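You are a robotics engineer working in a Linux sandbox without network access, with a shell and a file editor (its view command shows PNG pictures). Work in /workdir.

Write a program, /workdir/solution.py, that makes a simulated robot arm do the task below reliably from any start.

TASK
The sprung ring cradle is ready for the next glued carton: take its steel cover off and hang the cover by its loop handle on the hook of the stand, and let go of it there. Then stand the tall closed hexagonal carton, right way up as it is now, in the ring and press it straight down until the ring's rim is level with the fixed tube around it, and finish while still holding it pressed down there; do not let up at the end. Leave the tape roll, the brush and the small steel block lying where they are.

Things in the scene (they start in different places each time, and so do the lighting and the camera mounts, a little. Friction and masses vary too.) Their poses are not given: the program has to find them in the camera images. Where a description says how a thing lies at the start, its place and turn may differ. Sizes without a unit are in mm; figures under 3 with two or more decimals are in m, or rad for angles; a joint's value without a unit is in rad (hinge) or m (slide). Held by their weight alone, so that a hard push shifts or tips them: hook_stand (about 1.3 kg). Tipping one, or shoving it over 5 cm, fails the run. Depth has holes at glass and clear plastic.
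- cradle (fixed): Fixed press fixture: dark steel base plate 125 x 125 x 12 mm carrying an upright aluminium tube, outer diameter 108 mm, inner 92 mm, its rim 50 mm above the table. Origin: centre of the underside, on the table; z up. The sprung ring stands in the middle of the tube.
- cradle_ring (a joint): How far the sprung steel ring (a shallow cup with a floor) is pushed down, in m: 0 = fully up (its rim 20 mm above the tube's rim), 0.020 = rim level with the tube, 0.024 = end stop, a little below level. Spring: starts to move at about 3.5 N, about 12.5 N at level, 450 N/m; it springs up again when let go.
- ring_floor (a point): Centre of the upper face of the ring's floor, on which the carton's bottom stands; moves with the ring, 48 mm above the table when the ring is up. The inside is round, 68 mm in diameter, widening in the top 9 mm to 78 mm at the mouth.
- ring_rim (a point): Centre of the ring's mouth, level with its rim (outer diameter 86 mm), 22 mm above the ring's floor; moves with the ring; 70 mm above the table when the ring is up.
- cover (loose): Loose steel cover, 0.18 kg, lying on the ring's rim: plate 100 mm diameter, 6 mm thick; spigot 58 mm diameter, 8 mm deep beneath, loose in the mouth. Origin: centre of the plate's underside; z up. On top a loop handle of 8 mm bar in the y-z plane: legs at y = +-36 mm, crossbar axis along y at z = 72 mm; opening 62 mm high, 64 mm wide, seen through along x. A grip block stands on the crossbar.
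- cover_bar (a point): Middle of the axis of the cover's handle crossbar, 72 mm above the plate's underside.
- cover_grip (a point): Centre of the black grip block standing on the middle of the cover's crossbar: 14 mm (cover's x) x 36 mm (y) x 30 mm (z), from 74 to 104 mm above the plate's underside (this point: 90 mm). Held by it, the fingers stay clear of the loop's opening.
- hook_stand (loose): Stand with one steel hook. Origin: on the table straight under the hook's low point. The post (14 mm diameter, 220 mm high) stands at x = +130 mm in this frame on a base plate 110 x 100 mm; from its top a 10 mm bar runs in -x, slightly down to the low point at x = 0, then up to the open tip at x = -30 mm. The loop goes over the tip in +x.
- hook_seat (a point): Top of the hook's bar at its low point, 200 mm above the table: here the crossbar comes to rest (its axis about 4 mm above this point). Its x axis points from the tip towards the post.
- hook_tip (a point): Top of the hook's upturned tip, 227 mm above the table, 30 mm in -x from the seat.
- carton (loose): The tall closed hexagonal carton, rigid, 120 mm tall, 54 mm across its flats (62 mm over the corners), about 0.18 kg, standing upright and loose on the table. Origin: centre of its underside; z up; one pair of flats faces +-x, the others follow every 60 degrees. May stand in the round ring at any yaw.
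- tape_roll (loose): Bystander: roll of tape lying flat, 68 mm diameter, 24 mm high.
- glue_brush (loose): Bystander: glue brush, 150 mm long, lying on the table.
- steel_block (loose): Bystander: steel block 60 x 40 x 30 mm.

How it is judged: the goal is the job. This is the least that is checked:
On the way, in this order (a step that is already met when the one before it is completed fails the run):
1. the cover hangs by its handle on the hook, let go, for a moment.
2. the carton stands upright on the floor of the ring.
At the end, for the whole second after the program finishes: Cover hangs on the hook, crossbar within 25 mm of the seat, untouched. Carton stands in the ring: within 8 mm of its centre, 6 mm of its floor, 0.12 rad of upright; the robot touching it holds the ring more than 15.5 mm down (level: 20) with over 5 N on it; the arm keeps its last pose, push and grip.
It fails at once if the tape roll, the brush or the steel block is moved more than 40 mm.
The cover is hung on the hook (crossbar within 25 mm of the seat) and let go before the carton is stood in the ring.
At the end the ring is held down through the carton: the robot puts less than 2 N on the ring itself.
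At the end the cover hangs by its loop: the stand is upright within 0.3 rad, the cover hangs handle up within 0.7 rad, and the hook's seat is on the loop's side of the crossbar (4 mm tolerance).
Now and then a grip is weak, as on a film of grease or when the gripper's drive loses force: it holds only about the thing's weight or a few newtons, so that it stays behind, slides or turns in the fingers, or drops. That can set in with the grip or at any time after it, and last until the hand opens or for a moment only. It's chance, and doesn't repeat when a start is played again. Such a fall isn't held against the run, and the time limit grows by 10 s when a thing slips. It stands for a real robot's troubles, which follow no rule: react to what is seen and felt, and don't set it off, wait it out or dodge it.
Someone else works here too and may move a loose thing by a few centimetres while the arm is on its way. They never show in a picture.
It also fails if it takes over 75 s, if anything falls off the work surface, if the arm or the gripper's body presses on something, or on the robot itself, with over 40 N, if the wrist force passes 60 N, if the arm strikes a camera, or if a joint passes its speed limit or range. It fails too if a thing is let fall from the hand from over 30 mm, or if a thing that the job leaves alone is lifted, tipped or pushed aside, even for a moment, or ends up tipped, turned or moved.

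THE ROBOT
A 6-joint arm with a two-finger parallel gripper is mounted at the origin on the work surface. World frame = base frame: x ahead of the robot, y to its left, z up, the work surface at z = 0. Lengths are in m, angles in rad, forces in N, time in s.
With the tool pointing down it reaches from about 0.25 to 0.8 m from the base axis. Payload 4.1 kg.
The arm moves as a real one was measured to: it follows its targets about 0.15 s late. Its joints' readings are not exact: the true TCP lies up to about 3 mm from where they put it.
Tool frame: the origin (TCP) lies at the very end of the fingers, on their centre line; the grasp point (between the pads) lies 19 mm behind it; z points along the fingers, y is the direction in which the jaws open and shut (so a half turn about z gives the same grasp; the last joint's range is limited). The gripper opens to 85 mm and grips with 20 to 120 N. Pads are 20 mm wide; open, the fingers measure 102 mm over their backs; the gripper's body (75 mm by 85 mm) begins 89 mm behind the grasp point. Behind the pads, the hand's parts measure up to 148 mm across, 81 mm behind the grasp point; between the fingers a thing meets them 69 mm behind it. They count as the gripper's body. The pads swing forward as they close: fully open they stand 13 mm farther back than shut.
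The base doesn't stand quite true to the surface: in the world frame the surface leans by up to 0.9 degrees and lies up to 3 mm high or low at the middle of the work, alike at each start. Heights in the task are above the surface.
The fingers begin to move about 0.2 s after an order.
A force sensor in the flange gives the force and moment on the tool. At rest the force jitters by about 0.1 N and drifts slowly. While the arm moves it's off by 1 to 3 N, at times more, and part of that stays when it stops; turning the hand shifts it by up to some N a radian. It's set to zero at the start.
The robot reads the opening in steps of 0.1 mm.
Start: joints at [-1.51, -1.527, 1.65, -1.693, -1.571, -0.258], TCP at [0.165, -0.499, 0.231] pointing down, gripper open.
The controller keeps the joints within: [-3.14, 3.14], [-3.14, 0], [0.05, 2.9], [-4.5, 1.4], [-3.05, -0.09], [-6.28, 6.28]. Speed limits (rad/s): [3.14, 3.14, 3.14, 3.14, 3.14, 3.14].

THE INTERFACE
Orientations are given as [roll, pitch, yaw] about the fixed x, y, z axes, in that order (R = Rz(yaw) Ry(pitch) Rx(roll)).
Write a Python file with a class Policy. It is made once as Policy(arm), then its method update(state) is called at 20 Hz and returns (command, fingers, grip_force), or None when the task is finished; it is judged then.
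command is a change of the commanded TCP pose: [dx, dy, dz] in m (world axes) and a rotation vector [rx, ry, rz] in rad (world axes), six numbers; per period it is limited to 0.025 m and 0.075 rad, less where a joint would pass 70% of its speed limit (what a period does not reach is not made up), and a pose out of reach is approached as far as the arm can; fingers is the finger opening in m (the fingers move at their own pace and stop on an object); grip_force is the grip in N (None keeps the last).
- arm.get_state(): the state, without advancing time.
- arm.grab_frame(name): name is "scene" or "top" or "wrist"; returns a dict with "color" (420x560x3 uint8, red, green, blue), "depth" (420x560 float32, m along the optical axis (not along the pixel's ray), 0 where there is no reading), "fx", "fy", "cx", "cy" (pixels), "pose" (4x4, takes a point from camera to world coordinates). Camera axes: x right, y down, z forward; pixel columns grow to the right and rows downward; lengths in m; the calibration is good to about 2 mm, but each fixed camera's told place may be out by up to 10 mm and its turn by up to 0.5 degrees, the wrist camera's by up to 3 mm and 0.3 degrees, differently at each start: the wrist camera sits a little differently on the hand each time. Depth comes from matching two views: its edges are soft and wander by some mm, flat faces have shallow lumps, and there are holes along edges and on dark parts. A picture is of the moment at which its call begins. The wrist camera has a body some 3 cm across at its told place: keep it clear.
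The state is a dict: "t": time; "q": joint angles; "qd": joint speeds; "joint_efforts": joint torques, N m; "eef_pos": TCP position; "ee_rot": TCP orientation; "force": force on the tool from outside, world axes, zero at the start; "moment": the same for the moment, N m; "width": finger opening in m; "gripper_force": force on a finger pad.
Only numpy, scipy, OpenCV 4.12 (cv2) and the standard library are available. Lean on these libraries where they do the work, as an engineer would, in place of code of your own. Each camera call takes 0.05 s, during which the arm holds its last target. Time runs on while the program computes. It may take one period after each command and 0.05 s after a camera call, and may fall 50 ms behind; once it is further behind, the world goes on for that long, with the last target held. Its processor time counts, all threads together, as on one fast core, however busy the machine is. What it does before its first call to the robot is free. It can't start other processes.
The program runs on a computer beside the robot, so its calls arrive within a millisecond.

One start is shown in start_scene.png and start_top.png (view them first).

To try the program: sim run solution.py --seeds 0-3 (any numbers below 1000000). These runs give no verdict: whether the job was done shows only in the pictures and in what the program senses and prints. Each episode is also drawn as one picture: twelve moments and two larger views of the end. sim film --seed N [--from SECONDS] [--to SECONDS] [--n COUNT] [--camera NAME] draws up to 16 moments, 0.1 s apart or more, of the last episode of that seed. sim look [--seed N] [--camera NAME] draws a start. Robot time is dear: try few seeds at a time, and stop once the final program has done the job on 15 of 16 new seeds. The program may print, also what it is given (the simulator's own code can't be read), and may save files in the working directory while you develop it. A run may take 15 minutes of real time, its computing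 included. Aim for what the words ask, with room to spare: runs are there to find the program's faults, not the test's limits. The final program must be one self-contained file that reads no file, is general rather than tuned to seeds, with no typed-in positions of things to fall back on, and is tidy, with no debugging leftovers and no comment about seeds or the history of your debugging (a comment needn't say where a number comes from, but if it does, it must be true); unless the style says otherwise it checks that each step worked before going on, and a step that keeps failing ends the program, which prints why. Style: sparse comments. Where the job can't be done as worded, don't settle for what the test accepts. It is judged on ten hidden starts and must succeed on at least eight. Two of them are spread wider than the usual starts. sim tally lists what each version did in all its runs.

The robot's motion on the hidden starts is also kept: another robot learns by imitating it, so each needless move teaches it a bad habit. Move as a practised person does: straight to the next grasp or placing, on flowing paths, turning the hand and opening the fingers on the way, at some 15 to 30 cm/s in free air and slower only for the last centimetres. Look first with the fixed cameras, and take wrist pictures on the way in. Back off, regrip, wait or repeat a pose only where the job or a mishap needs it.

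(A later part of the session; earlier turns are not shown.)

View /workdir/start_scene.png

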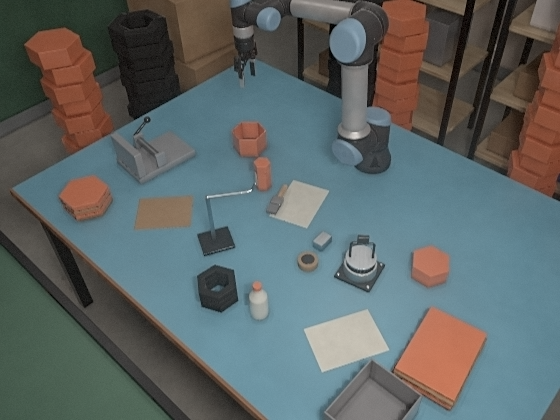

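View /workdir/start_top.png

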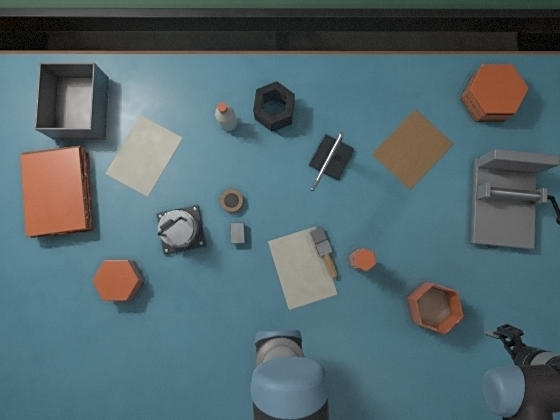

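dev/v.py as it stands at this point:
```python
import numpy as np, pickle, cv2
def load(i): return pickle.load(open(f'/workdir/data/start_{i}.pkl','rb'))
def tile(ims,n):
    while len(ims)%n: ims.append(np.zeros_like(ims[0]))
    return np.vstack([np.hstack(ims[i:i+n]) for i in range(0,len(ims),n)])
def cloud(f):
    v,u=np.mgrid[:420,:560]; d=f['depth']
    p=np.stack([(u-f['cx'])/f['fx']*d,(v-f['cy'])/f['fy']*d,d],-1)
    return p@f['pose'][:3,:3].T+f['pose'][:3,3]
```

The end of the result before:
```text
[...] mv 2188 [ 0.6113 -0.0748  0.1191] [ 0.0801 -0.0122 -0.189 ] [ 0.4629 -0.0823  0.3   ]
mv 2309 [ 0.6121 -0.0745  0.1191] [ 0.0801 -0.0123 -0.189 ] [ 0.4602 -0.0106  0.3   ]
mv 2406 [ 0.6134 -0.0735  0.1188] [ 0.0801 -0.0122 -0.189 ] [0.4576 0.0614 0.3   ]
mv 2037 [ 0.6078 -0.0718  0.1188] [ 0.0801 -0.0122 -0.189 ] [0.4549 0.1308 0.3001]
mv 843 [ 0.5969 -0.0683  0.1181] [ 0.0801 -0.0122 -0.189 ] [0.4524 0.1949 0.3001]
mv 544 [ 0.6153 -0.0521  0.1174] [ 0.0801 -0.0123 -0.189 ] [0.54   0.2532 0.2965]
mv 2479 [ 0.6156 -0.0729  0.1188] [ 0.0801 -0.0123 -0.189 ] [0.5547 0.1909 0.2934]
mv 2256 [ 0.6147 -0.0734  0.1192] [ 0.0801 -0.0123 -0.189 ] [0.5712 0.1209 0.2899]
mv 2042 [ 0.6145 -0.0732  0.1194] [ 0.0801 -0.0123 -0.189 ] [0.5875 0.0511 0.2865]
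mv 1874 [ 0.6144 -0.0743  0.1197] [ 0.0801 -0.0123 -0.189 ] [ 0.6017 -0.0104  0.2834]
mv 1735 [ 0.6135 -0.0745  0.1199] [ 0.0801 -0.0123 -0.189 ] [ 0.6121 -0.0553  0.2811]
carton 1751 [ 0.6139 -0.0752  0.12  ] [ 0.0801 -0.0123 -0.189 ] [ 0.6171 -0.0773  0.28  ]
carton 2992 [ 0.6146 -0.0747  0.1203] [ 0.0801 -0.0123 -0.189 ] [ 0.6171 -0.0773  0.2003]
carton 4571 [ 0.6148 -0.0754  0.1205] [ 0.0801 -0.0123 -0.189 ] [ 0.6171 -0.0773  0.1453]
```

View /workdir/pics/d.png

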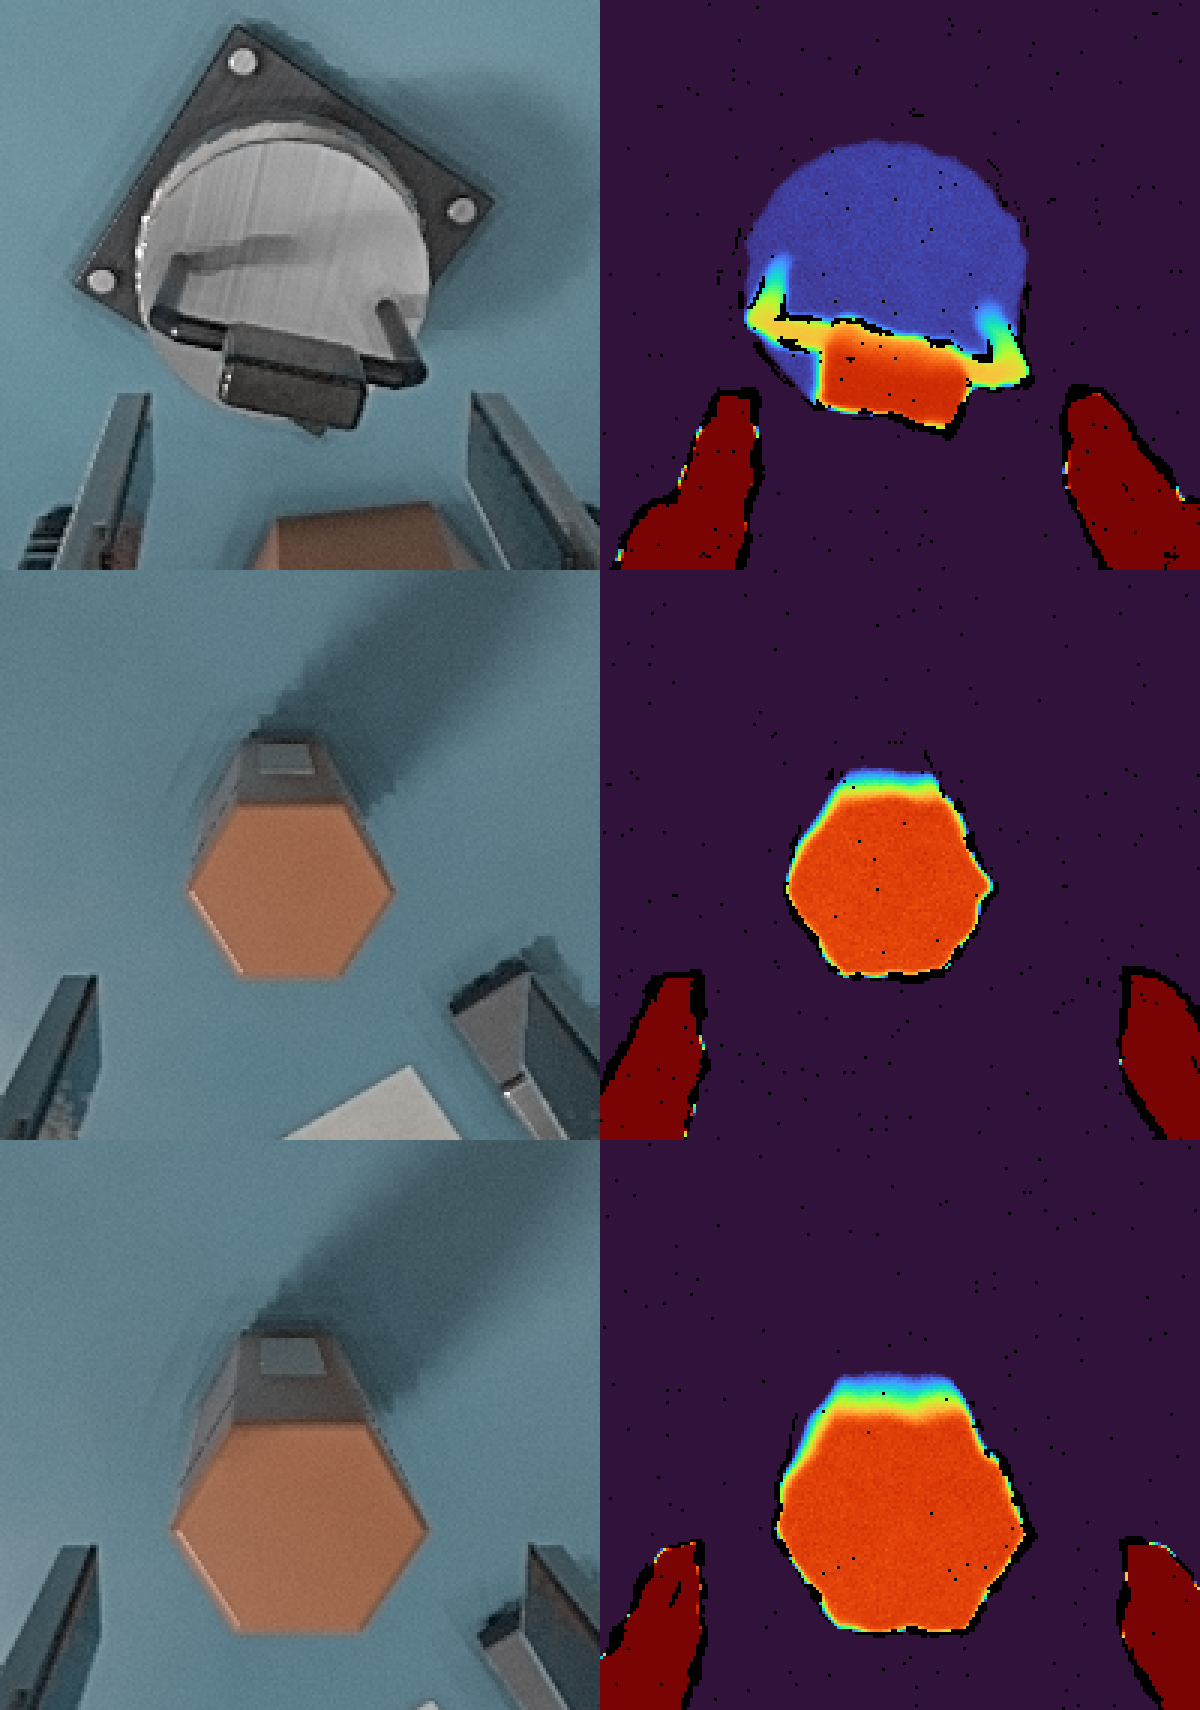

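```bash
cd /workdir; cat > dev/t2.py <<'E'
from v import *
from scipy.spatial.transform import Rotation as R
np.set_printoptions(precision=1,suppress=True,linewidth=160)
def tool(f,st):
    P=cloud(f)[f['depth']>0]; return (P-st['eef_pos'])@R.from_euler('xyz',st['ee_rot']).as_matrix()*1000
ims=[]
def plot(Q,a,b):
    im=np.zeros((500,560,3),'u1'); u=(Q[:,a]*3.5+280).astype(int); v=(Q[:,b]*3.5+450).astype(int); k=(u>=0)&(u<560)&(v>=0)&(v<500)
    for g in range(-120,121,10):
        cv2.line(im,(int(g*3.5+280),0),(int(g*3.5+280),499),(50,50,50) if g else (0,0,200)); cv2.line(im,(0,int(g*3.5+450)),(559,int(g*3.5+450)),(50,50,50) if g else (0,0,200))
    im[v[k],u[k]]=255; return im
for i in range(12):
    d=load(i); Q=tool(d['wrist'],d['state']); Q=Q[(Q[:,2]<10)]
    out=[]
    for s in (1,-1):
        F=Q[(s*Q[:,1]>30)&(s*Q[:,1]<60)&(Q[:,2]>-45)&(abs(Q[:,0])<20)]
        face=F[(abs(F[:,0])<5)&(F[:,2]<-20)]
        out+=[np.median(face[:,1]),np.percentile(F[:,0],85),np.percentile(F[:,2],97)]
    B=Q[(abs(Q[:,1])<10)&(Q[:,2]>-110)]
    print(np.array(out),np.round([(out[0]+out[3])/2,np.percentile(B[:,0],90),np.percentile(B[:,2],90)],1))
ims+=[plot(Q,1,2),plot(Q,0,2)]
o,fr,log,top=pickle.load(open('data/sv_922.pkl','rb'))
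S=[x for x in fr if x[0]!='mv']
for k in (2,4):
    Q=tool(*S[k][1:]); ims+=[plot(Q,1,2)]
P=cloud(S[5][1])[S[5][1]['depth']>0]; P=P[(P[:,2]>.17)&(P[:,2]<.24)&(np.linalg.norm(P[:,:2]-o['hook'][0],axis=1)<.16)]
e=np.linalg.eigh(np.cov(P[:,:2].T))[1][:,1]; e*=np.sign(e[0]); x=(P[:,:2]-o['hook'][0])@e
ims+=[plot(np.c_[x*1000-50,160-P[:,2]*1000],0,1)]
for a in np.arange(-.04,.15,.01):
    k=abs(x-a)<.002
    if k.any(): print(round(a,3),np.percentile(P[k,2],85).round(4))
cv2.imwrite('pics/d.png',tile(ims,3))
E
python3 dev/t2.py
```

View /workdir/pics/d.png

```text
[ 42.1   9.1  -7.1 -44.1  10.1  -7.5] [ -1.    7.8 -87.7]
[ 41.8   6.8  -9.3 -43.7   7.5  -5.9] [ -0.9   7.5 -84.8]
[ 39.6   8.   -8.6 -46.6   7.6  -4.4] [ -3.5   8.  -87.4]
[ 42.8   7.6  -9.7 -43.4   7.7  -7.1] [ -0.3   7.3 -90.3]
[ 42.2   9.4  -7.4 -42.7   9.5  -4. ] [ -0.2   6.9 -87.8]
[ 40.8   9.8 -12.  -44.4   9.7 -10.1] [ -1.8   8.8 -76.3]
[ 42.6  10.9  -4.3 -43.4  11.6  -7.7] [ -0.4  11.5 -94.7]
[ 41.5   9.8  -7.1 -44.1  10.1  -7.3] [ -1.3  10.8 -99.7]
[ 42.8   7.   -8.  -43.4   7.5  -6.4] [ -0.3   7.6 -96.1]
[ 39.9   7.5  -6.1 -45.9   7.8  -5.7] [ -3.    8.4 -89.5]
[ 42.6   9.5  -9.1 -42.4  10.   -5.4] [  0.1   8.7 -96.8]
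[ 40.3   8.6  -5.6 -44.7   9.   -6. ] [ -2.2   7.4 -85.1]
-0.04 0.2113
-0.03 0.1985
-0.02 0.1958
-0.01 0.1967
0.0 0.1989
0.01 0.2011
0.02 0.202
0.03 0.2042
0.04 0.2057
0.05 0.2077
0.06 0.209
0.07 0.2114
0.08 0.2125
0.09 0.2145
0.1 0.2162
0.11 0.2175
0.12 0.2037
```

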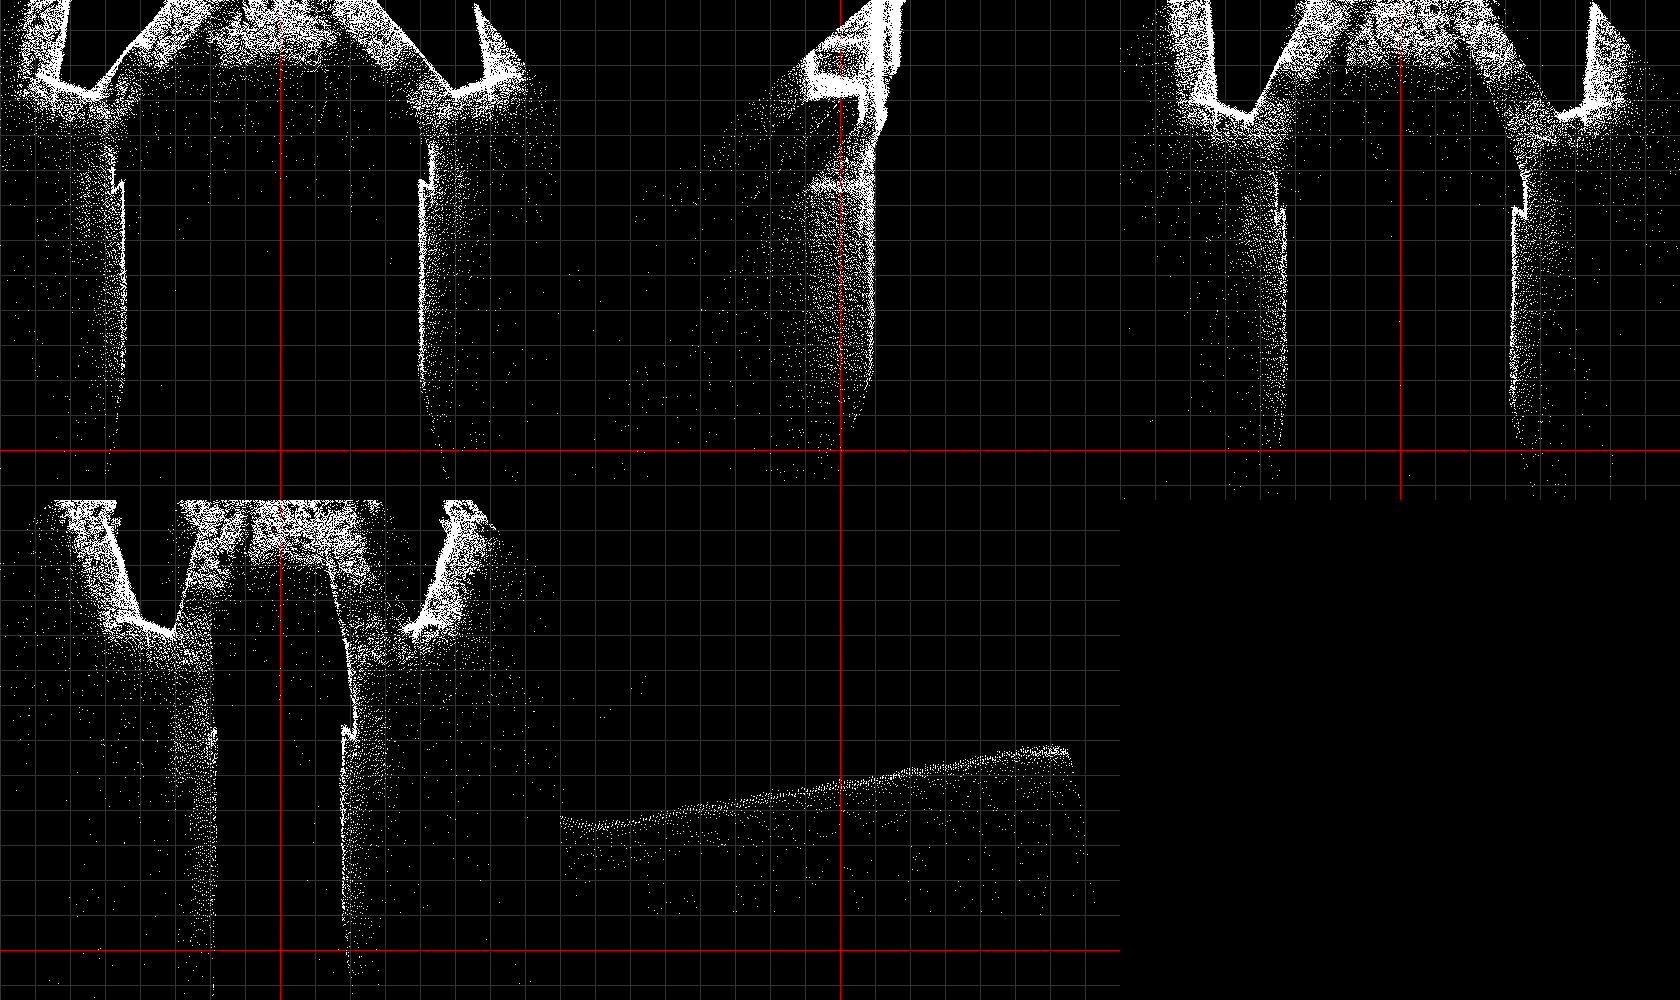

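```bash
cd /workdir; cat > solution.py <<'E'
"""Hang the cradle's cover on the hook, then stand the carton in the ring and hold it pressed."""
import itertools

import cv2
import numpy as np
from scipy import ndimage
from scipy.interpolate import BSpline
from scipy.optimize import least_squares
from scipy.spatial.transform import Rotation

norm, inv = np.linalg.norm, np.linalg.inv

PERIOD = 0.05
SPEED, ACCEL, BRAKE, TURN_RATE = 0.27, 0.6, 0.3, 0.9
OPEN = 0.085
TRIES = 5
UP = np.array([0.0, 0.0, 1.0])
DOWN = np.diag([1.0, -1.0, -1.0, 1.0])

BLOCK_WIDTH, BAR_HEIGHT, COVER_GRASP = 0.036, 0.072, 0.079
HOOK_AXIS = np.array([[-0.030, 0, 0.222], [0, 0, 0.195], [0.130, 0, 0.217]])
BAR_THREADING, BAR_SEATED = 0.243, 0.206
CARTON_WIDTH, CARTON_HEIGHT, CARTON_GRASP = 0.054, 0.120, 0.075
RING_RIM, RING_FLOOR, STROKE, LEVEL_FORCE, SPRING = 0.070, 0.048, 0.020, 12.5, 450.0


class Mishap(Exception):
    """A step went wrong and may be tried again."""


class Failure(Exception):
    """The job cannot be finished."""


# Geometry

def pose(xyz=(0, 0, 0), yaw=0.0, pitch=0.0):
    T = np.eye(4)
    T[:3, :3] = Rotation.from_euler("xyz", [0, pitch, yaw]).as_matrix()
    T[:3, 3] = xyz
    return T


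def apply(T, points):
    return np.asarray(points) @ T[:3, :3].T + T[:3, 3]


def yaw_of(T):
    return np.arctan2(-T[0, 1], T[1, 1])


def tilt_of(T):
    return np.arccos(np.clip(T[2, 2], -1, 1))


def turn_between(A, B):
    return Rotation.from_matrix(B[:3, :3] @ A[:3, :3].T).as_rotvec()


def nearest_angle(angle, reference, period):
    return reference + (angle - reference + period / 2) % period - period / 2


def limited(vector, size):
    return vector * min(1.0, size / max(norm(vector), 1e-12))


def main_axis(points):
    return np.linalg.eigh(np.cov(points.T))[1][:, -1]


# Signed distances to the things, each in its own frame

def solid(*sides):
    sides = np.array(sides)
    return norm(np.maximum(sides, 0), axis=0) + np.minimum(sides.max(0), 0)


def span(x, low, high):
    return np.maximum(low - x, x - high)


def rod(p, a, b, radius):
    axis = np.subtract(b, a)
    along = np.clip((p - a) @ axis / (axis @ axis), 0, 1)
    return norm(p - a - along[:, None] * axis, axis=1) - radius


def cover_shape(p):
    x, y, z = abs(p[:, 0]), abs(p[:, 1]), p[:, 2]
    r = np.hypot(x, y)
    loop = solid(y - 0.036, span(z, -1, BAR_HEIGHT))
    return np.min([solid(r - 0.050, span(z, 0, 0.006)),
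                   solid(r - 0.029, span(z, -0.008, 0)),
                   np.sqrt(x ** 2 + loop ** 2 + np.minimum(z - 0.004, 0) ** 2) - 0.004,
                   solid(x - 0.007, y - BLOCK_WIDTH / 2, span(z, 0.074, 0.104))], axis=0)


def carton_shape(p):
    """The frame used here has a corner along x, so that jaws along y meet two flats."""
    x, y = abs(p[:, 0]), abs(p[:, 1])
    return solid(np.maximum(y, 0.866 * x + 0.5 * y) - CARTON_WIDTH / 2,
                 span(p[:, 2], 0, CARTON_HEIGHT))


def hook_shape(p):
    tip, seat, top = HOOK_AXIS
    return np.min([rod(p, tip, seat, 0.005), rod(p, seat, top, 0.005),
                   rod(p, top, top * [1, 1, 0], 0.007)], axis=0)


def cradle_shape(p):
    r, z = np.hypot(p[:, 0], p[:, 1]), p[:, 2]
    bore = np.interp(z, [RING_RIM - 0.009, RING_RIM], [0.034, 0.039])
    return np.min([solid(span(r, 0.046, 0.054), z - 0.050),
                   solid(span(r, bore, 0.043), z - RING_RIM),
                   solid(r - 0.043, z - RING_FLOOR)], axis=0)


SHIFT, UPRIGHT, FREE = [0, 1, 2], [0, 1, 2, 5], [0, 1, 2, 3, 4, 5]


def fit(shape, points, guess, axes, scales=(0.005, 0.0012)):
    """Pose that lays the shape on the points, and the share of the points that it explains."""
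    local = apply(inv(guess), points[::len(points) // 400 + 1])
    pivot = local.mean(0)

    def motion(values):
        twist = np.zeros(6)
        twist[axes] = values
        T = np.eye(4)
        T[:3, :3] = cv2.Rodrigues(twist[3:] / 0.05)[0]
        T[:3, 3] = twist[:3] + pivot - T[:3, :3] @ pivot
        return T

    def residuals(values):
        return np.r_[shape(apply(motion(values), local)), 0.05 * values]

    values = np.zeros(len(axes))
    for scale in scales:
        result = least_squares(residuals, values, loss="cauchy", f_scale=scale, x_scale=0.01,
                               max_nfev=10, ftol=2e-3)
        values = result.x
    return guess @ inv(motion(values)), np.mean(abs(result.fun) < 0.003)


# Perception

class View:
    """One picture as world points, with their heights above the work surface."""

    def __init__(self, frame, stride=1):
        self.frame = frame
        self.eye = frame["pose"][:3, 3]
        depth = frame["depth"][::stride, ::stride]
        v, u = np.indices(depth.shape, np.float32) * stride
        rays = np.dstack([(u - frame["cx"]) / frame["fx"], (v - frame["cy"]) / frame["fy"],
                          np.ones_like(u)])
        self.rays = cv2.transform(rays, frame["pose"][:3, :3])
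        self.points = self.eye + self.rays * depth[..., None]
        self.valid = depth > 0
        step = cv2.morphologyEx(depth, cv2.MORPH_GRADIENT, np.ones((3, 3), np.uint8))
        self.solid = self.valid & (step < 0.03)
        self.hsv = cv2.cvtColor(frame["color"][::stride, ::stride].copy(), cv2.COLOR_RGB2HSV)
        self.orange = ((self.hsv[..., 0] < 16) | (self.hsv[..., 0] > 175)) & (self.hsv[..., 1] > 70)
        self.plane = self.fit_surface()
        self.height = self.points @ np.r_[-self.plane[:2], 1] - self.plane[2]

    def fit_surface(self):
        p = self.points[::5, ::5][self.valid[::5, ::5]]
        p = p[norm(p[:, :2], axis=1) < 0.95]
        terms, plane = np.c_[p[:, :2], np.ones(len(p))], np.zeros(3)
        for band in (0.03, 0.012, 0.007, 0.005):
            near = abs(terms @ plane - p[:, 2]) < band
            if near.sum() > 100:
                plane = np.linalg.lstsq(terms[near], p[near, 2], rcond=None)[0]
        return plane

    def surface(self, xy):
        return xy @ self.plane[:2] + self.plane[2]

    def at_height(self, mask, height):
        rays, normal = self.rays[mask], np.r_[-self.plane[:2], 1]
        reach = (height + self.plane[2] - self.eye @ normal) / (rays @ normal)
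        return (self.eye + rays * reach[:, None])[:, :2]

    def pixel_area(self, height):
        return ((self.eye[2] - height) / self.frame["fx"]) ** 2

    def sample(self, image, xy, height):
        f = self.frame
        p = apply(inv(f["pose"]), np.dstack([xy, self.surface(xy) + height])).astype(np.float32)
        return cv2.remap(image, p[..., 0] / p[..., 2] * float(f["fx"]) + float(f["cx"]),
                         p[..., 1] / p[..., 2] * float(f["fy"]) + float(f["cy"]), cv2.INTER_LINEAR)


def blobs(mask, smallest):
    labels, _ = ndimage.label(mask)
    return [labels == i for i in np.flatnonzero(np.bincount(labels.ravel()) >= smallest) if i]


def best(candidates, worst_cost, name):
    cost, found = min(candidates, key=lambda c: c[0], default=(np.inf, None))
    if cost > worst_cost:
        raise Failure(f"the {name} is not to be seen")
    return found


def in_reach(xy):
    return abs(norm(xy, axis=-1) - 0.55) < 0.33


def survey_carton(view):
    found = []
    for blob in blobs(view.valid & view.orange & (abs(view.height - CARTON_HEIGHT) < 0.02), 40):
        xy = view.at_height(blob, CARTON_HEIGHT).mean(0)
        if in_reach(xy):
            area = blob.sum() * view.pixel_area(CARTON_HEIGHT)
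            found.append((abs(np.log(area / (0.866 * CARTON_WIDTH ** 2))), pose([*xy, 0])))
    return best(found, 1.0, "carton")


def survey_cover(view):
    plate = RING_RIM + 0.006
    raised = ((view.height > 0.055) | ~view.valid).astype(np.uint8)
    found = []
    for blob in blobs(cv2.morphologyEx(raised, cv2.MORPH_OPEN, np.ones((9, 9))), 300):
        xy = view.at_height(blob, plate).mean(0)
        handle = blob & ((view.height > 0.11) | ~view.valid)
        seen = view.height[blob & view.valid]
        if in_reach(xy) and view.orange[blob].mean() < 0.3 and handle.sum() > 15 and len(seen):
            bar = main_axis(view.at_height(handle, RING_RIM + BAR_HEIGHT))
            area = blob.sum() * view.pixel_area(plate)
            cost = abs(np.log(area / 0.0095)) + 30 * abs(np.median(seen) - plate)
            cost += 2 * max(0, 1 - np.median(view.hsv[blob][:, 2]) / 70)
            found.append((cost, pose([*xy, RING_RIM], np.arctan2(-bar[0], bar[1]))))
    return best(found, 1.1, "cover")


def survey_hook(view):
    """From afar the thin bar is a line of depth holes that ends over a dark plate."""
    thin = cv2.GaussianBlur((~view.valid | (view.height > 0.15)).astype(np.float32), (0, 0), 1)
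    low = view.valid & (view.height < 0.06)
    dark = low & (view.hsv[..., 1] < 70) & (view.hsv[..., 2] < 130)
    low, dark = (cv2.blur(mask.astype(np.float32), (3, 3)) for mask in (low, dark))
    x = np.linspace(-0.025, 0.13, 9)
    bar = np.c_[x, 0 * x, np.interp(x, HOOK_AXIS[:, 0], HOOK_AXIS[:, 2])]
    beside = np.r_[bar[:5] + [0, 0.025, 0], bar[:5] - [0, 0.025, 0],
                   [[-0.048, 0, 0.222], [-0.06, 0, 0.222]]]
    base = np.array([[x, y, 0.01] for x in (0.09, 0.13, 0.17) for y in (-0.038, 0.038)])
    post = np.array([[0.13, 0, z] for z in (0.12, 0.16, 0.2)])
    posts = view.at_height(thin > 0.8, HOOK_AXIS[2, 2])
    posts = np.unique(np.round(posts[in_reach(0.9 * posts)] / 0.008), axis=0) * 0.008
    found = []
    for yaw in np.arange(-np.pi, np.pi, 0.1) if len(posts) else ():
        turn = pose(yaw=yaw)
        seats = posts - apply(turn, HOOK_AXIS[2])[:2]
        score = sum(weight * view.sample(image, seats[:, None] + apply(turn, p)[:, :2], p[:, 2]).mean(1)
                    for weight, image, p in ((2, thin, bar), (1, low, beside), (1, dark, base),
                                             (0.5, thin, post)))
        found.append((-score.max(), pose([*seats[score.argmax()], 0], yaw)))
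    return best(found, -2.8, "hook stand")


class CloseView:
    """A wrist picture: the points that stand above the surface, without the hand's own."""

    def __init__(self, frame, tool, width, camera_offset):
        self.frame = frame = dict(frame, pose=pose(tool[:3, 1] * camera_offset) @ frame["pose"])
        self.tool = tool
        view = View(frame, 2)
        keep = view.solid & (view.height > 0.008)
        x, y, z = apply(inv(tool), view.points[keep]).T
        fingers = (abs(x) < 0.017) & (z < 0.004) & (abs(abs(y) - width / 2 - 0.008) < 0.011)
        body = (z < -0.062) & (abs(x) < 0.045) & (abs(y) < 0.085)
        keep[keep] = ~(fingers | body)
        self.points, self.height, self.orange = view.points[keep], view.height[keep], view.orange[keep]
        self.surface = view.surface

    def sees(self, points, distance):
        f = self.frame
        x, y, z = apply(inv(f["pose"]), points).T
        u, v = x / z * f["fx"] + f["cx"], y / z * f["fy"] + f["cy"]
        return bool(np.all((z > 0.05) & (z < distance) & (abs(u - 280) < 275) & (abs(v - 150) < 148)))

    def around(self, T, radius):
        return norm(self.points[:, :2] - T[:2, 3], axis=1) < radius

    def on(self, shape, T, margin):
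        mask = norm(self.points - T[:3, 3], axis=1) < 0.3
        mask[mask] = shape(apply(inv(T), self.points[mask])) < margin
        return mask

    def drop(self, mask):
        self.points, self.height, self.orange = self.points[~mask], self.height[~mask], self.orange[~mask]


def ring_of_points(radius, z):
    return np.array([[radius, 0, z], [-radius, 0, z], [0, radius, z], [0, -radius, z]])


def refit(view, shape, guess, axes, margin, share=0.7):
    points = view.points[view.on(shape, guess, margin)]
    if len(points) < 60:
        return None
    T, explained = fit(shape, points, guess, axes)
    return T if explained > share else None


def spot_cover(view, last):
    if not view.sees(apply(last, np.r_[ring_of_points(0.05, 0), [[0, 0, 0.104]]]), 0.5):
        return None
    x, y, z = apply(inv(last), view.points).T
    handle = (np.hypot(x, y) < 0.07) & (abs(z - 0.085) < 0.03) & ~view.orange
    if handle.sum() < 25:
        return None
    handle = np.c_[x, y][handle]
    bar = main_axis(handle)
    guess = last @ pose([*np.median(handle, axis=0), 0], np.arctan(-bar[0] / bar[1]))
    rough = refit(view, cover_shape, guess, UPRIGHT, 0.012, 0.5)
    return None if rough is None else refit(view, cover_shape, rough, FREE, 0.006)


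def spot_carton(view, last):
    top = view.around(last, 0.09) & view.orange & (abs(view.height - CARTON_HEIGHT) < 0.004)
    if top.sum() < 80:
        return None
    centre = view.points[top].mean(0)
    guess = pose(centre - CARTON_HEIGHT * UP)
    if not view.sees(apply(guess, ring_of_points(0.036, CARTON_HEIGHT)), 0.5):
        return None
    corner = np.angle(np.sum(((view.points[top] - centre) @ [1, 1j, 0]) ** 6)) / 6
    guess = guess @ pose(yaw=nearest_angle(corner, yaw_of(last), np.pi / 3))
    return refit(view, carton_shape, guess, UPRIGHT, 0.008)


def spot_hook(view, last):
    bar = view.on(hook_shape, last, 0.07) & (abs(view.height - 0.21) < 0.022)
    if bar.sum() < 60:
        return None
    points = view.points[bar, :2]
    line = cv2.fitLine(points.astype(np.float32), cv2.DIST_HUBER, 0.004, 1e-4, 1e-3).ravel()
    axis = line[:2] * np.sign(line[:2] @ last[:2, 0])
    along, across = ((points - line[2:]) @ np.array([axis, [-axis[1], axis[0]]]).T).T
    along = along[abs(across) < 0.008]
    if len(along) < 50 or np.ptp(along) < 0.07:
        return None
    seat = line[2:] + axis * (np.percentile(along, 1) + 0.031)
    guess = pose([*seat, view.surface(seat)], np.arctan2(axis[1], axis[0]))
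    if not view.sees(apply(guess, HOOK_AXIS[:2] + [[-0.012, 0, 0], [0.04, 0, 0]]), 0.4):
        return None
    T = refit(view, hook_shape, guess, UPRIGHT, 0.008)
    return T if T is not None and view.on(lambda p: norm(p - HOOK_AXIS[0], axis=1), T, 0.018).sum() > 5 else None


def spot_ring(view, last):
    if not view.sees(apply(last, ring_of_points(0.05, RING_RIM)), 0.45):
        return None
    view.drop(view.height < 0.025)
    return refit(view, cradle_shape, last, SHIFT, 0.012, 0.6)


def camera_side_offset(frame, tool):
    """The open fingers lie symmetric about the tool's centre line."""
    view = View(frame)
    x, y, z = apply(inv(tool), view.points[view.valid]).T
    pads = [y[(abs(x) < 0.005) & (abs(z + 0.035) < 0.015) & (abs(y - side) < 0.012)]
            for side in (OPEN / 2, -OPEN / 2)]
    if min(map(len, pads)) < 20:
        return 0.0
    return np.clip(-(np.median(pads[0]) + np.median(pads[1])) / 2, -0.004, 0.004)


# Paths

class HeightMap:
    CELL, SIZE = 0.01, 200

    def __init__(self, points, heights=None):
        self.heights = np.zeros((self.SIZE, self.SIZE), np.float32) if heights is None else heights.copy()
        np.maximum.at(self.heights, self.cells(points), points[:, 2])

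    def cells(self, points):
        index = np.clip(np.round(points[..., :2] / self.CELL).astype(int) + self.SIZE // 2, 0, self.SIZE - 1)
        return index[..., 0], index[..., 1]

    def grown(self, radius):
        size = 2 * round(radius / self.CELL) + 1
        return cv2.dilate(self.heights, cv2.getStructuringElement(cv2.MORPH_ELLIPSE, (size, size)))

    def intrusion(self, points, parts):
        """How far parts (radius, underside above the point) carried at the points lack clearance."""
        floor = np.max([self.grown(radius) - underside for radius, underside in parts], axis=0)
        return np.maximum(floor[self.cells(points)] - points[..., 2], 0)


def disc(radius, z):
    x, y = np.mgrid[-radius:radius:13j, -radius:radius:13j].reshape(2, -1)
    return np.c_[x, y, 0 * x + z][np.hypot(x, y) <= radius]


class Path:
    """The shortest of a family of splines that keeps its two straight ends and clears obstacles."""

    def __init__(self, head, tail, obstacles, parts):
        head, tail = np.array(head), np.array(tail)
        chord = tail[0] - head[-1]
        side = np.cross(UP, chord)
        side /= max(norm(side), 1e-9)
        bulges, rises = (0, -0.04, 0.04, -0.09, 0.09, -0.16, 0.16), (0, 0.025, 0.05, 0.1, 0.15, 0.22)
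        options = np.array([o for o in itertools.product(bulges, bulges, rises, rises) if o[0] * o[1] >= 0])
        vias = (head[-1] + np.outer([1 / 3, 2 / 3], chord)
                + options[:, :2, None] * side + options[:, 2:, None] * UP)
        polygons = np.concatenate([np.tile(head, (len(vias), 1, 1)), vias,
                                   np.tile(tail, (len(vias), 1, 1))], axis=1)
        n = polygons.shape[1]
        knots = np.r_[0, 0, np.arange(n - 1), n - 2, n - 2]
        free = np.linspace(max(len(head) - 1.5, 0), min(len(head) + 1.5, n - 2), 30)
        curves = BSpline.design_matrix(free, knots, 2).toarray() @ polygons
        steps = np.diff(polygons, axis=1)
        lengths = norm(steps, axis=2)
        bends = norm(np.diff(steps / (lengths[..., None] + 1e-9), axis=1), axis=2)
        too_close = np.maximum(0.27 - norm(curves[..., :2], axis=2), 0)
        lack = obstacles.intrusion(curves, parts) + too_close
        cost = lengths.sum(1) + 0.02 * (bends ** 2).sum(1) + 5 * lack.max(1) + 20 * lack.mean(1)
        curve = BSpline(knots, polygons[cost.argmin()], 2)(np.linspace(0, n - 2, 400))
        arc = np.r_[0, np.cumsum(norm(np.diff(curve, axis=0), axis=1))]
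        self.length = arc[-1]
        self.arc = np.linspace(0, self.length, max(int(self.length / 0.004), 4))
        self.points = np.column_stack([np.interp(self.arc, arc, c) for c in curve.T])
        self.tail_length = norm(np.diff(tail, axis=0), axis=1).sum()
        self.speeds = self.speed_limits()

    def speed_limits(self):
        ds = max(self.arc[1], 1e-6)
        bend = norm(np.gradient(np.gradient(self.points, ds, axis=0), ds, axis=0), axis=1)
        squared = np.clip(ACCEL / (bend + 1e-6), 0.06 ** 2, SPEED ** 2)
        squared = np.minimum(squared, 0.03 ** 2 + 2 * BRAKE * (self.length - self.arc))
        ahead = np.minimum.accumulate((squared + 2 * ACCEL * self.arc)[::-1])[::-1]
        return np.sqrt(ahead - 2 * ACCEL * self.arc)

    def at(self, s):
        return np.array([np.interp(s, self.arc, c) for c in self.points.T])


HAND_PARTS = [(0.07, -0.02), (0.10, 0.05), (0.12, 0.15)]


class Policy:
    def __init__(self, arm):
        self.arm = arm
        self.state = None
        self.fingers, self.grip = OPEN, 40.0
        self.velocity = np.zeros(3)
        self.force_level = np.zeros(3)
        self.held = self.in_hand = None
        self.steps = self.run()

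    def update(self, state):
        self.state = state
        self.force_level += 0.12 * (state["force"] - self.force_level)
        try:
            return next(self.steps, None)
        except Failure as failure:
            print(f"Stopped at {state['t']:.1f} s: {failure}")
            return None

    def run(self):
        self.target = self.tool()
        self.survey()
        yield from self.attempt("hanging the cover", self.hang_cover, self.recover_cover)
        yield from self.attempt("pressing the carton", self.press_carton, self.recover_carton)

    def attempt(self, name, step, recover):
        for count in range(TRIES):
            try:
                if count:
                    yield from recover()
                return (yield from step())
            except Mishap as mishap:
                reason = str(mishap)
                print(f"{self.state['t']:.1f} s, {name}: {reason}")
        raise Failure(f"{name} failed {TRIES} times, last because {reason}")

    # Sensing

    def tool(self):
        T = pose(self.state["eef_pos"])
        T[:3, :3] = Rotation.from_euler("xyz", self.state["ee_rot"]).as_matrix()
        return T

    def survey(self):
        self.camera_offset = camera_side_offset(self.arm.grab_frame("wrist"), self.tool())
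        view = View(self.arm.grab_frame("top"))
        self.carton, self.cover, self.hook = survey_carton(view), survey_cover(view), survey_hook(view)
        self.cover = self.cover @ pose(yaw=self.facing(self.cover))
        self.ring = pose([*self.cover[:2, 3], 0])
        robot = ndimage.binary_dilation(view.valid & (view.height > 0.25), iterations=10)
        points = np.dstack([view.points[..., :2], view.height])[view.valid & ~robot & (view.height > 0.015)]
        other = ((norm(points[:, :2] - self.carton[:2, 3], axis=1) > 0.05)
                 & (norm(points[:, :2] - self.ring[:2, 3], axis=1) > 0.075)
                 & (hook_shape(apply(inv(self.hook), points)) > 0.04))
        self.clutter = HeightMap(points[other])

    def facing(self, cover):
        """Half turn or none, whichever leaves the least turning on the way to the hook."""
        return 0.0 if cover[:2, 1] @ self.hook[:2, 1] > 0 else np.pi

    def obstacles(self, without=None):
        tip, _, top = HOOK_AXIS + 0.005 * UP
        things = [apply(self.ring, disc(0.054, RING_RIM)),
                  apply(self.hook, np.linspace(tip + [0.04, 0, 0] if without == "tip" else tip, top, 30))]
        if self.held != "cover":
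            bar = np.linspace([0, -0.04, 0.104], [0, 0.04, 0.104], 12)
            things.append(apply(self.cover, np.r_[disc(0.05, 0.006), bar]))
        if self.held != "carton":
            things.append(apply(self.carton, np.concatenate([disc(0.031, z) for z in (0, 0.04, 0.08, 0.12)])))
        return HeightMap(np.concatenate(things), self.clutter.heights)

    def look(self):
        self.state = self.arm.get_state()
        view = CloseView(self.arm.grab_frame("wrist"), self.tool(), self.state["width"], self.camera_offset)
        if self.held:
            self.track_load(view)
        return view

    def track_load(self, view):
        shape = cover_shape if self.held == "cover" else carton_shape
        last = view.tool @ self.in_hand
        others = view.on(hook_shape, self.hook, 0.006) | view.on(cradle_shape, self.ring, 0.004)
        points = view.points[view.on(shape, last, 0.025) & ~others]
        if len(points) > 100:
            T, explained = fit(shape, points, last, FREE)
            if explained > 0.6:
                self.in_hand = inv(view.tool) @ T
        T = view.tool @ self.in_hand
        setattr(self, self.held, T)
        view.drop(view.on(shape, T, 0.008))

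    def watch(self, name, spot):
        def update(view):
            T = spot(view, getattr(self, name))
            if T is not None:
                setattr(self, name, T)
                self.sighted = name
        self.sighted = None
        return update

    def check_grip(self):
        width = BLOCK_WIDTH if self.held == "cover" else CARTON_WIDTH
        if self.held and self.state["width"] < width - 0.006:
            name, self.held = self.held, None
            raise Mishap(f"the {name} slipped out of the fingers")

    # Motion

    def command(self, move=np.zeros(3), turn=np.zeros(3)):
        move, turn = limited(move, 0.0245), limited(turn, 0.073)
        self.target[:3, 3] += move
        self.target[:3, :3] = Rotation.from_rotvec(turn).as_matrix() @ self.target[:3, :3]
        return np.r_[move, turn], self.fingers, self.grip

    def wait(self, seconds):
        self.velocity = np.zeros(3)
        for _ in range(round(seconds / PERIOD)):
            yield self.command()

    def plan(self, aim, lead_out, obstacles):
        goal, lead_in = aim()
        here = self.target[:3, 3]
        head = [here] + [here + offset for offset in lead_out]
        if norm(self.velocity) > 0.02:
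            head = [here, here + 0.12 * self.velocity]
        parts = list(HAND_PARTS)
        if self.held:
            radius = 0.05 if self.held == "cover" else 0.031
            parts.append((radius + 0.025, -self.in_hand[2, 3] - 0.028))
        return Path(head, [*lead_in, goal[:3, 3]], obstacles(), parts), goal[:3, 3].copy()

    def travel(self, aim, lead_out=(), watch=None, obstacles=None, commit=0.0, on_the_way=None):
        """Fly to aim(), a tool pose and the points that lead into it, which pictures may change."""
        obstacles = obstacles or self.obstacles
        path, planned = self.plan(aim, lead_out, obstacles)
        clear = 0.7 * norm(lead_out[-1]) if len(lead_out) else 0.0
        s, speed, shift, spin = 0.0, norm(self.velocity), np.zeros(3), np.zeros(3)
        for tick in range(400):
            left = path.length - s
            looking = self.held or (watch and left < 0.45)
            if looking and tick % 5 == 4:
                view = self.look()
                if watch and commit < left < 0.45:
                    watch(view)
            # A picture costs a period; the steps on either side of it make that up.
            dt = 1.5 * PERIOD if looking and tick % 5 >= 3 else PERIOD
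            self.check_grip()
            if norm(self.state["force"] - self.force_level) > 9:
                raise Mishap("the hand ran into something")
            if on_the_way:
                on_the_way(s, left)

            goal = aim()[0]
            error = goal[:3, 3] - planned - shift
            if s >= clear and left > commit and norm(error) > 0.01 + 0.15 * max(left - path.tail_length, 0):
                path, planned = self.plan(aim, (), obstacles)
                s, clear, left, shift, error = 0.0, 0.0, path.length, np.zeros(3), np.zeros(3)
            turn = turn_between(self.target, goal)
            if left <= 0 and norm(error) < 0.0007 and norm(turn) < 0.015:
                self.velocity = np.zeros(3)
                return

            room = max(left - 0.6 * path.tail_length, 0)
            top_speed = np.interp(s + speed * dt, path.arc, path.speeds)
            if norm(turn) > 0.1:
                top_speed = min(top_speed, max(0.9 * TURN_RATE * room / (norm(turn) - 0.08), 0.02))
            speed = np.clip(top_speed, speed - 2 * ACCEL * dt, speed + ACCEL * dt)
            s = min(s + speed * dt, path.length)
            if s >= clear:
                shift = shift + limited(error * dt / 0.15, 0.08 * dt)
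                spin += 0.5 * (limited(turn / max(room / max(speed, 0.01), 0.2), TURN_RATE) - spin)
            move = path.at(s) + shift - self.target[:3, 3]
            self.velocity = move / dt
            yield self.command(move, spin * dt)
        raise Mishap("the hand did not arrive")

    def grasp(self, name, width, force):
        self.fingers, self.grip = 0.0, force
        yield from self.wait(0.3)
        for _ in range(30):
            before = self.state["width"]
            yield self.command()
            if abs(self.state["width"] - before) < 0.0004 and before < width + 0.012:
                break
        if abs(self.state["width"] - width) > 0.004:
            raise Mishap(f"the fingers closed to {1000 * self.state['width']:.0f} mm, not on the {name}")
        self.held, self.in_hand = name, inv(self.tool()) @ getattr(self, name)

    def release(self, opening):
        self.fingers, self.held = opening, None
        for _ in range(20):
            yield self.command()
            if self.state["width"] > opening - 0.012:
                return
        raise Mishap("the fingers did not open")

    # The cover

    def hang_cover(self):
        def to_block():
            cover = self.cover
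            if tilt_of(cover) < 0.08:
                cover = pose(cover[:3, 3], yaw_of(cover))
            grasp = cover @ pose(COVER_GRASP * UP) @ DOWN
            return grasp, apply(grasp, [[0, 0, -0.085], [0, 0, -0.03]])

        def to_hook():
            hand = pose(yaw=yaw_of(self.hook)) @ DOWN
            offset = apply(hand @ self.in_hand, BAR_HEIGHT * UP)
            route = apply(self.hook, [[-0.09, 0, BAR_THREADING], [-0.045, 0, BAR_THREADING],
                                      [0.004, 0, BAR_THREADING], [0.003, 0, BAR_SEATED]]) - offset
            return pose(route[-1]) @ hand, route[:-1]

        self.fingers = 0.07
        yield from self.travel(to_block, watch=self.watch("cover", spot_cover))
        if not self.sighted:
            raise Mishap("the wrist camera did not find the cover")
        yield from self.grasp("cover", BLOCK_WIDTH, 60.0)
        yield from self.travel(to_hook, [0.02 * UP, 0.05 * UP], self.watch("hook", spot_hook),
                               lambda: self.obstacles(without="tip"), commit=0.07)
        yield from self.wait(0.1)
        self.cover = self.target @ self.in_hand
        yield from self.release(0.064)

    def recover_cover(self):
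        raise Failure("no recovery")
        yield

    # The carton

    def press_carton(self):
        def to_carton():
            yaw = nearest_angle(yaw_of(self.carton), heading, np.pi / 3)
            grasp = pose(self.carton[:3, 3] + CARTON_GRASP * UP, yaw) @ DOWN
            return grasp, apply(grasp, [[0, 0, -0.11], [0, 0, -0.045]])

        def open_when_clear(s, left):
            if s > 0.03:
                self.fingers = OPEN

        def to_ring():
            hand = pose(yaw=heading) @ DOWN
            bottom = apply(hand, self.in_hand[:3, 3])
            route = self.ring[:3, 3] + np.outer([RING_RIM + 0.04, RING_RIM + 0.008, RING_FLOOR + 0.01], UP) - bottom
            return pose(route[-1]) @ hand, route[:-1]

        heading = yaw_of(self.target @ DOWN)
        self.carton = pose(self.carton[:3, 3], heading)
        yield from self.travel(to_carton, [0.03 * UP, 0.06 * UP], self.watch("carton", spot_carton),
                               on_the_way=open_when_clear)
        heading = yaw_of(self.target @ DOWN)
        self.carton = pose(self.carton[:3, 3], heading)
        yield from self.grasp("carton", CARTON_WIDTH, 80.0)
        yield from self.travel(to_ring, [0.02 * UP, 0.07 * UP], self.watch("ring", spot_ring), commit=0.03)
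        free = self.force_level.copy()
        for _ in range(60):
            bottom = (self.target @ self.in_hand)[2, 3]
            left = bottom - (self.ring[2, 3] + RING_FLOOR - STROKE)
            if left < 1e-4:
                break
            yield self.command(-min(left, 0.035 * PERIOD) * UP)
        yield from self.wait(0.5)
        self.look()
        print(self.state["force"] - free)

    def recover_carton(self):
        raise Failure("no recovery")
        yield
E
cat > dev/rec.py <<'E'

# ---- dev recorder
import os, pickle, time
_Base = Policy
class _Arm:
    def __init__(s, arm, d): s.a, s.d, s.n = arm, d, 0
    def get_state(s): return s.a.get_state()
    def grab_frame(s, name):
        st = s.a.get_state(); f = s.a.grab_frame(name)
        pickle.dump((name, f, st), open(f"{s.d}/f{s.n:03d}.pkl", "wb")); s.n += 1
        return f
class Policy(_Base):
    def __init__(s, arm):
        f = arm.grab_frame("top")
        s.d = "/workdir/data/r%05d" % (int(abs(f["pose"][:3, 3]).sum() * 1e7) % 100000)
        os.makedirs(s.d, exist_ok=True)
        for x in os.listdir(s.d): os.remove(s.d + "/" + x)
        print("dir", s.d)
        s.log = open(s.d + "/log.pkl", "wb")
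        super().__init__(_Arm(arm, s.d))
    def update(s, st):
        t = time.process_time()
        if "inject" in globals(): inject(s, st)
        r = super().update(st)
        if "override" in globals() and r is not None: r = override(s, st, r)
        rec = {k: getattr(s, k, None) for k in ("target", "cover", "carton", "hook", "ring", "held", "in_hand", "fingers", "camera_offset")}
        pickle.dump(dict(rec, st=st, n=s.arm.n, cpu=time.process_time() - t), s.log); s.log.flush()
        return r
E
cat > dev/go.sh <<'E'
#!/bin/bash
cd /workdir; cat solution.py dev/rec.py $2 > dev/run.py; sim run dev/run.py --seeds $1
E
chmod +x dev/go.sh
cat > dev/t3.py <<'E'
import sys,time; sys.path.insert(0,'/workdir')
from solution import *
from v import load,pickle
np.set_printoptions(precision=4,suppress=True,linewidth=160)
for i in range(12):
    t=time.time(); v=View(load(i)['top']); print([np.r_[T[:2,3],yaw_of(T)] for T in (survey_carton(v),survey_cover(v),survey_hook(v))],round(time.time()-t,2))
o,fr,log,top=pickle.load(open('data/sv_922.pkl','rb'))
v=View(top); G=dict(carton=survey_carton(v),cover=survey_cover(v),hook=survey_hook(v))
for k,sp in (('carton',spot_carton),('cover',spot_cover),('hook',spot_hook)):
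  for n,f,st in fr:
    T=pose(st['eef_pos']);T[:3,:3]=Rotation.from_euler('xyz',st['ee_rot']).as_matrix()
    t=time.time(); c=CloseView(f,T,st['width'],0); t1=time.time(); r=sp(c,G[k])
    if r is not None: print(k,n,r[:3,3],round(yaw_of(r),3),round(tilt_of(r),3),st['eef_pos'],round(t1-t,3),round(time.time()-t1,3))
E
OMP_NUM_THREADS=1 python3 dev/t3.py
```

```text
[array([ 0.601, -0.09 , -0.   ]), array([ 0.4959,  0.2347, -0.0019]), array([ 0.5741, -0.3146, -0.0416])] 0.12
[array([ 0.4169, -0.2734, -0.    ]), array([0.6403, 0.0102, 0.028 ]), array([ 0.5199,  0.2938, -0.6416])] 0.13
[array([ 0.5187, -0.0105, -0.    ]), array([ 0.5525,  0.2488, -0.195 ]), array([ 0.5903, -0.2936,  0.3584])] 0.14
[array([ 0.6176, -0.0795, -0.    ]), array([ 0.4746, -0.357 ,  0.3118]), array([ 0.5138,  0.3191, -0.2416])] 0.11
[array([ 0.5535,  0.4141, -0.    ]), array([ 0.4564, -0.2776, -0.405 ]), array([ 0.4738, -0.0089, -0.2416])] 0.11
[array([ 0.4558,  0.0069, -0.    ]), array([ 0.4903, -0.4103,  0.3821]), array([0.5183, 0.3784, 0.3584])] 0.1
[array([ 0.5099,  0.2972, -0.    ]), array([ 0.4384, -0.1658, -0.6623]), array([ 0.4793,  0.0663, -0.1416])] 0.12
[array([ 0.4951, -0.3441, -0.    ]), array([0.5644, 0.0778, 0.1321]), array([0.4956, 0.2755, 0.1584])] 0.11
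[array([ 0.3837,  0.242 , -0.    ]), array([ 0.4498, -0.045 , -0.2473]), array([ 0.5218, -0.4009, -0.2416])] 0.11
[array([ 0.5104,  0.0689, -0.    ]), array([ 0.5796, -0.202 , -0.6094]), array([0.5596, 0.3075, 0.1584])] 0.13
[array([ 0.45  , -0.0829, -0.    ]), array([ 0.4028, -0.2639,  0.4931]), array([0.5474, 0.3825, 0.4584])] 0.11
[array([ 0.438 ,  0.3286, -0.    ]), array([ 0.5706, -0.0354,  0.0477]), array([ 0.3926, -0.349 , -0.5416])] 0.12
carton mv [ 0.6118 -0.0743 -0.0003] 0.221 0.0 [ 0.4676 -0.2147  0.3   ] 0.002 0.004
carton mv [ 0.613  -0.0772 -0.0005] 0.254 0.0 [ 0.4653 -0.1513  0.3   ] 0.002 0.004
carton mv [ 0.6125 -0.0757 -0.0005] 0.191 0.0 [ 0.4629 -0.0823  0.3   ] 0.002 0.003
carton mv [ 0.6127 -0.0753 -0.0005] 0.284 0.0 [ 0.4602 -0.0106  0.3   ] 0.002 0.003
carton mv [ 0.6152 -0.0758 -0.0007] 0.258 0.0 [0.5547 0.1909 0.2934] 0.002 0.005
carton mv [ 0.6141 -0.0755 -0.0004] 0.248 0.0 [0.5712 0.1209 0.2899] 0.002 0.003
carton mv [ 0.6132 -0.075  -0.0001] 0.257 0.0 [0.5875 0.0511 0.2865] 0.002 0.003
carton mv [ 0.6115 -0.0746  0.0001] 0.219 0.0 [ 0.6017 -0.0104  0.2834] 0.003 0.006
carton mv [ 0.6114 -0.0763  0.0004] 0.269 0.0 [ 0.6121 -0.0553  0.2811] 0.003 0.004
carton carton [ 0.6116 -0.0786  0.0006] 0.246 0.0 [ 0.6171 -0.0773  0.28  ] 0.003 0.004
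carton carton [ 0.6127 -0.0766  0.0007] 0.21 0.0 [ 0.6171 -0.0773  0.2003] 0.003 0.004
carton carton [ 0.6129 -0.0764  0.001 ] 0.253 0.0 [ 0.6171 -0.0773  0.1453] 0.002 0.003
cover mv [ 0.4685 -0.3534  0.0718] 0.004 0.018 [ 0.2361 -0.4665  0.3   ] 0.002 0.016
cover mv [ 0.4676 -0.354   0.0713] -0.023 0.012 [ 0.2958 -0.4396  0.3   ] 0.003 0.014
cover mv [ 0.4665 -0.3539  0.071 ] -0.129 0.011 [ 0.359  -0.411   0.3001] 0.003 0.012
cover mv [ 0.4649 -0.3557  0.0711] -0.061 0.013 [ 0.4158 -0.3851  0.3001] 0.003 0.012
cover mv [ 0.4645 -0.36    0.0715] -0.029 0.016 [ 0.4565 -0.3665  0.3   ] 0.003 0.013
cover cover [ 0.465  -0.3582  0.0715] -0.025 0.008 [ 0.4726 -0.3591  0.3   ] 0.003 0.012
cover cover [ 0.465  -0.3593  0.072 ] -0.049 0.013 [ 0.4726 -0.359   0.2403] 0.003 0.015
cover cover [ 0.4657 -0.3596  0.0718] -0.004 0.011 [ 0.4726 -0.359   0.2003] 0.003 0.013
cover mv [ 0.4652 -0.3607  0.0716] -0.01 0.01 [ 0.4727 -0.358   0.2982] 0.003 0.012
cover mv [ 0.4658 -0.3599  0.0715] 0.007 0.016 [ 0.4721 -0.3439  0.2999] 0.003 0.014
cover mv [ 0.4651 -0.3601  0.0714] -0.013 0.009 [ 0.471  -0.3137  0.3   ] 0.003 0.016
cover mv [ 0.4651 -0.3593  0.0712] -0.027 0.011 [ 0.4695 -0.2697  0.3   ] 0.003 0.014
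cover mv [ 0.4662 -0.358   0.0707] -0.001 0.007 [ 0.4676 -0.2147  0.3   ] 0.003 0.015
cover mv [ 0.4663 -0.361   0.0706] -0.014 0.013 [ 0.4653 -0.1513  0.3   ] 0.003 0.012
hook mv [ 0.5033  0.3244 -0.0047] -0.241 0.0 [0.4549 0.1308 0.3001] 0.002 0.011
hook mv [ 0.5046  0.3246 -0.0047] -0.246 0.0 [0.4524 0.1949 0.3001] 0.003 0.008
hook mv [ 0.5029  0.3201 -0.0047] -0.205 0.0 [0.4502 0.2511 0.3001] 0.003 0.009
hook mv [ 0.5056  0.3258 -0.0046] -0.269 0.0 [0.4484 0.2966 0.3001] 0.003 0.008
hook mv [ 0.5038  0.3207 -0.0045] -0.188 0.0 [0.4471 0.3286 0.3   ] 0.003 0.009
hook hook [ 0.5046  0.3208 -0.0046] -0.184 0.0 [0.4464 0.3466 0.3   ] 0.003 0.009
hook hook [ 0.5036  0.321  -0.0043] -0.184 0.0 [0.4559 0.3439 0.2503] 0.003 0.009
hook hook [ 0.5026  0.3205 -0.0045] -0.191 0.0 [0.5229 0.3244 0.2698] 0.003 0.012
hook mv [ 0.5021  0.3208 -0.0047] -0.185 0.0 [0.5238 0.3223 0.2985] 0.003 0.01
hook mv [ 0.5065  0.3186 -0.0038] -0.209 0.0 [0.529  0.2996 0.2987] 0.003 0.009
```

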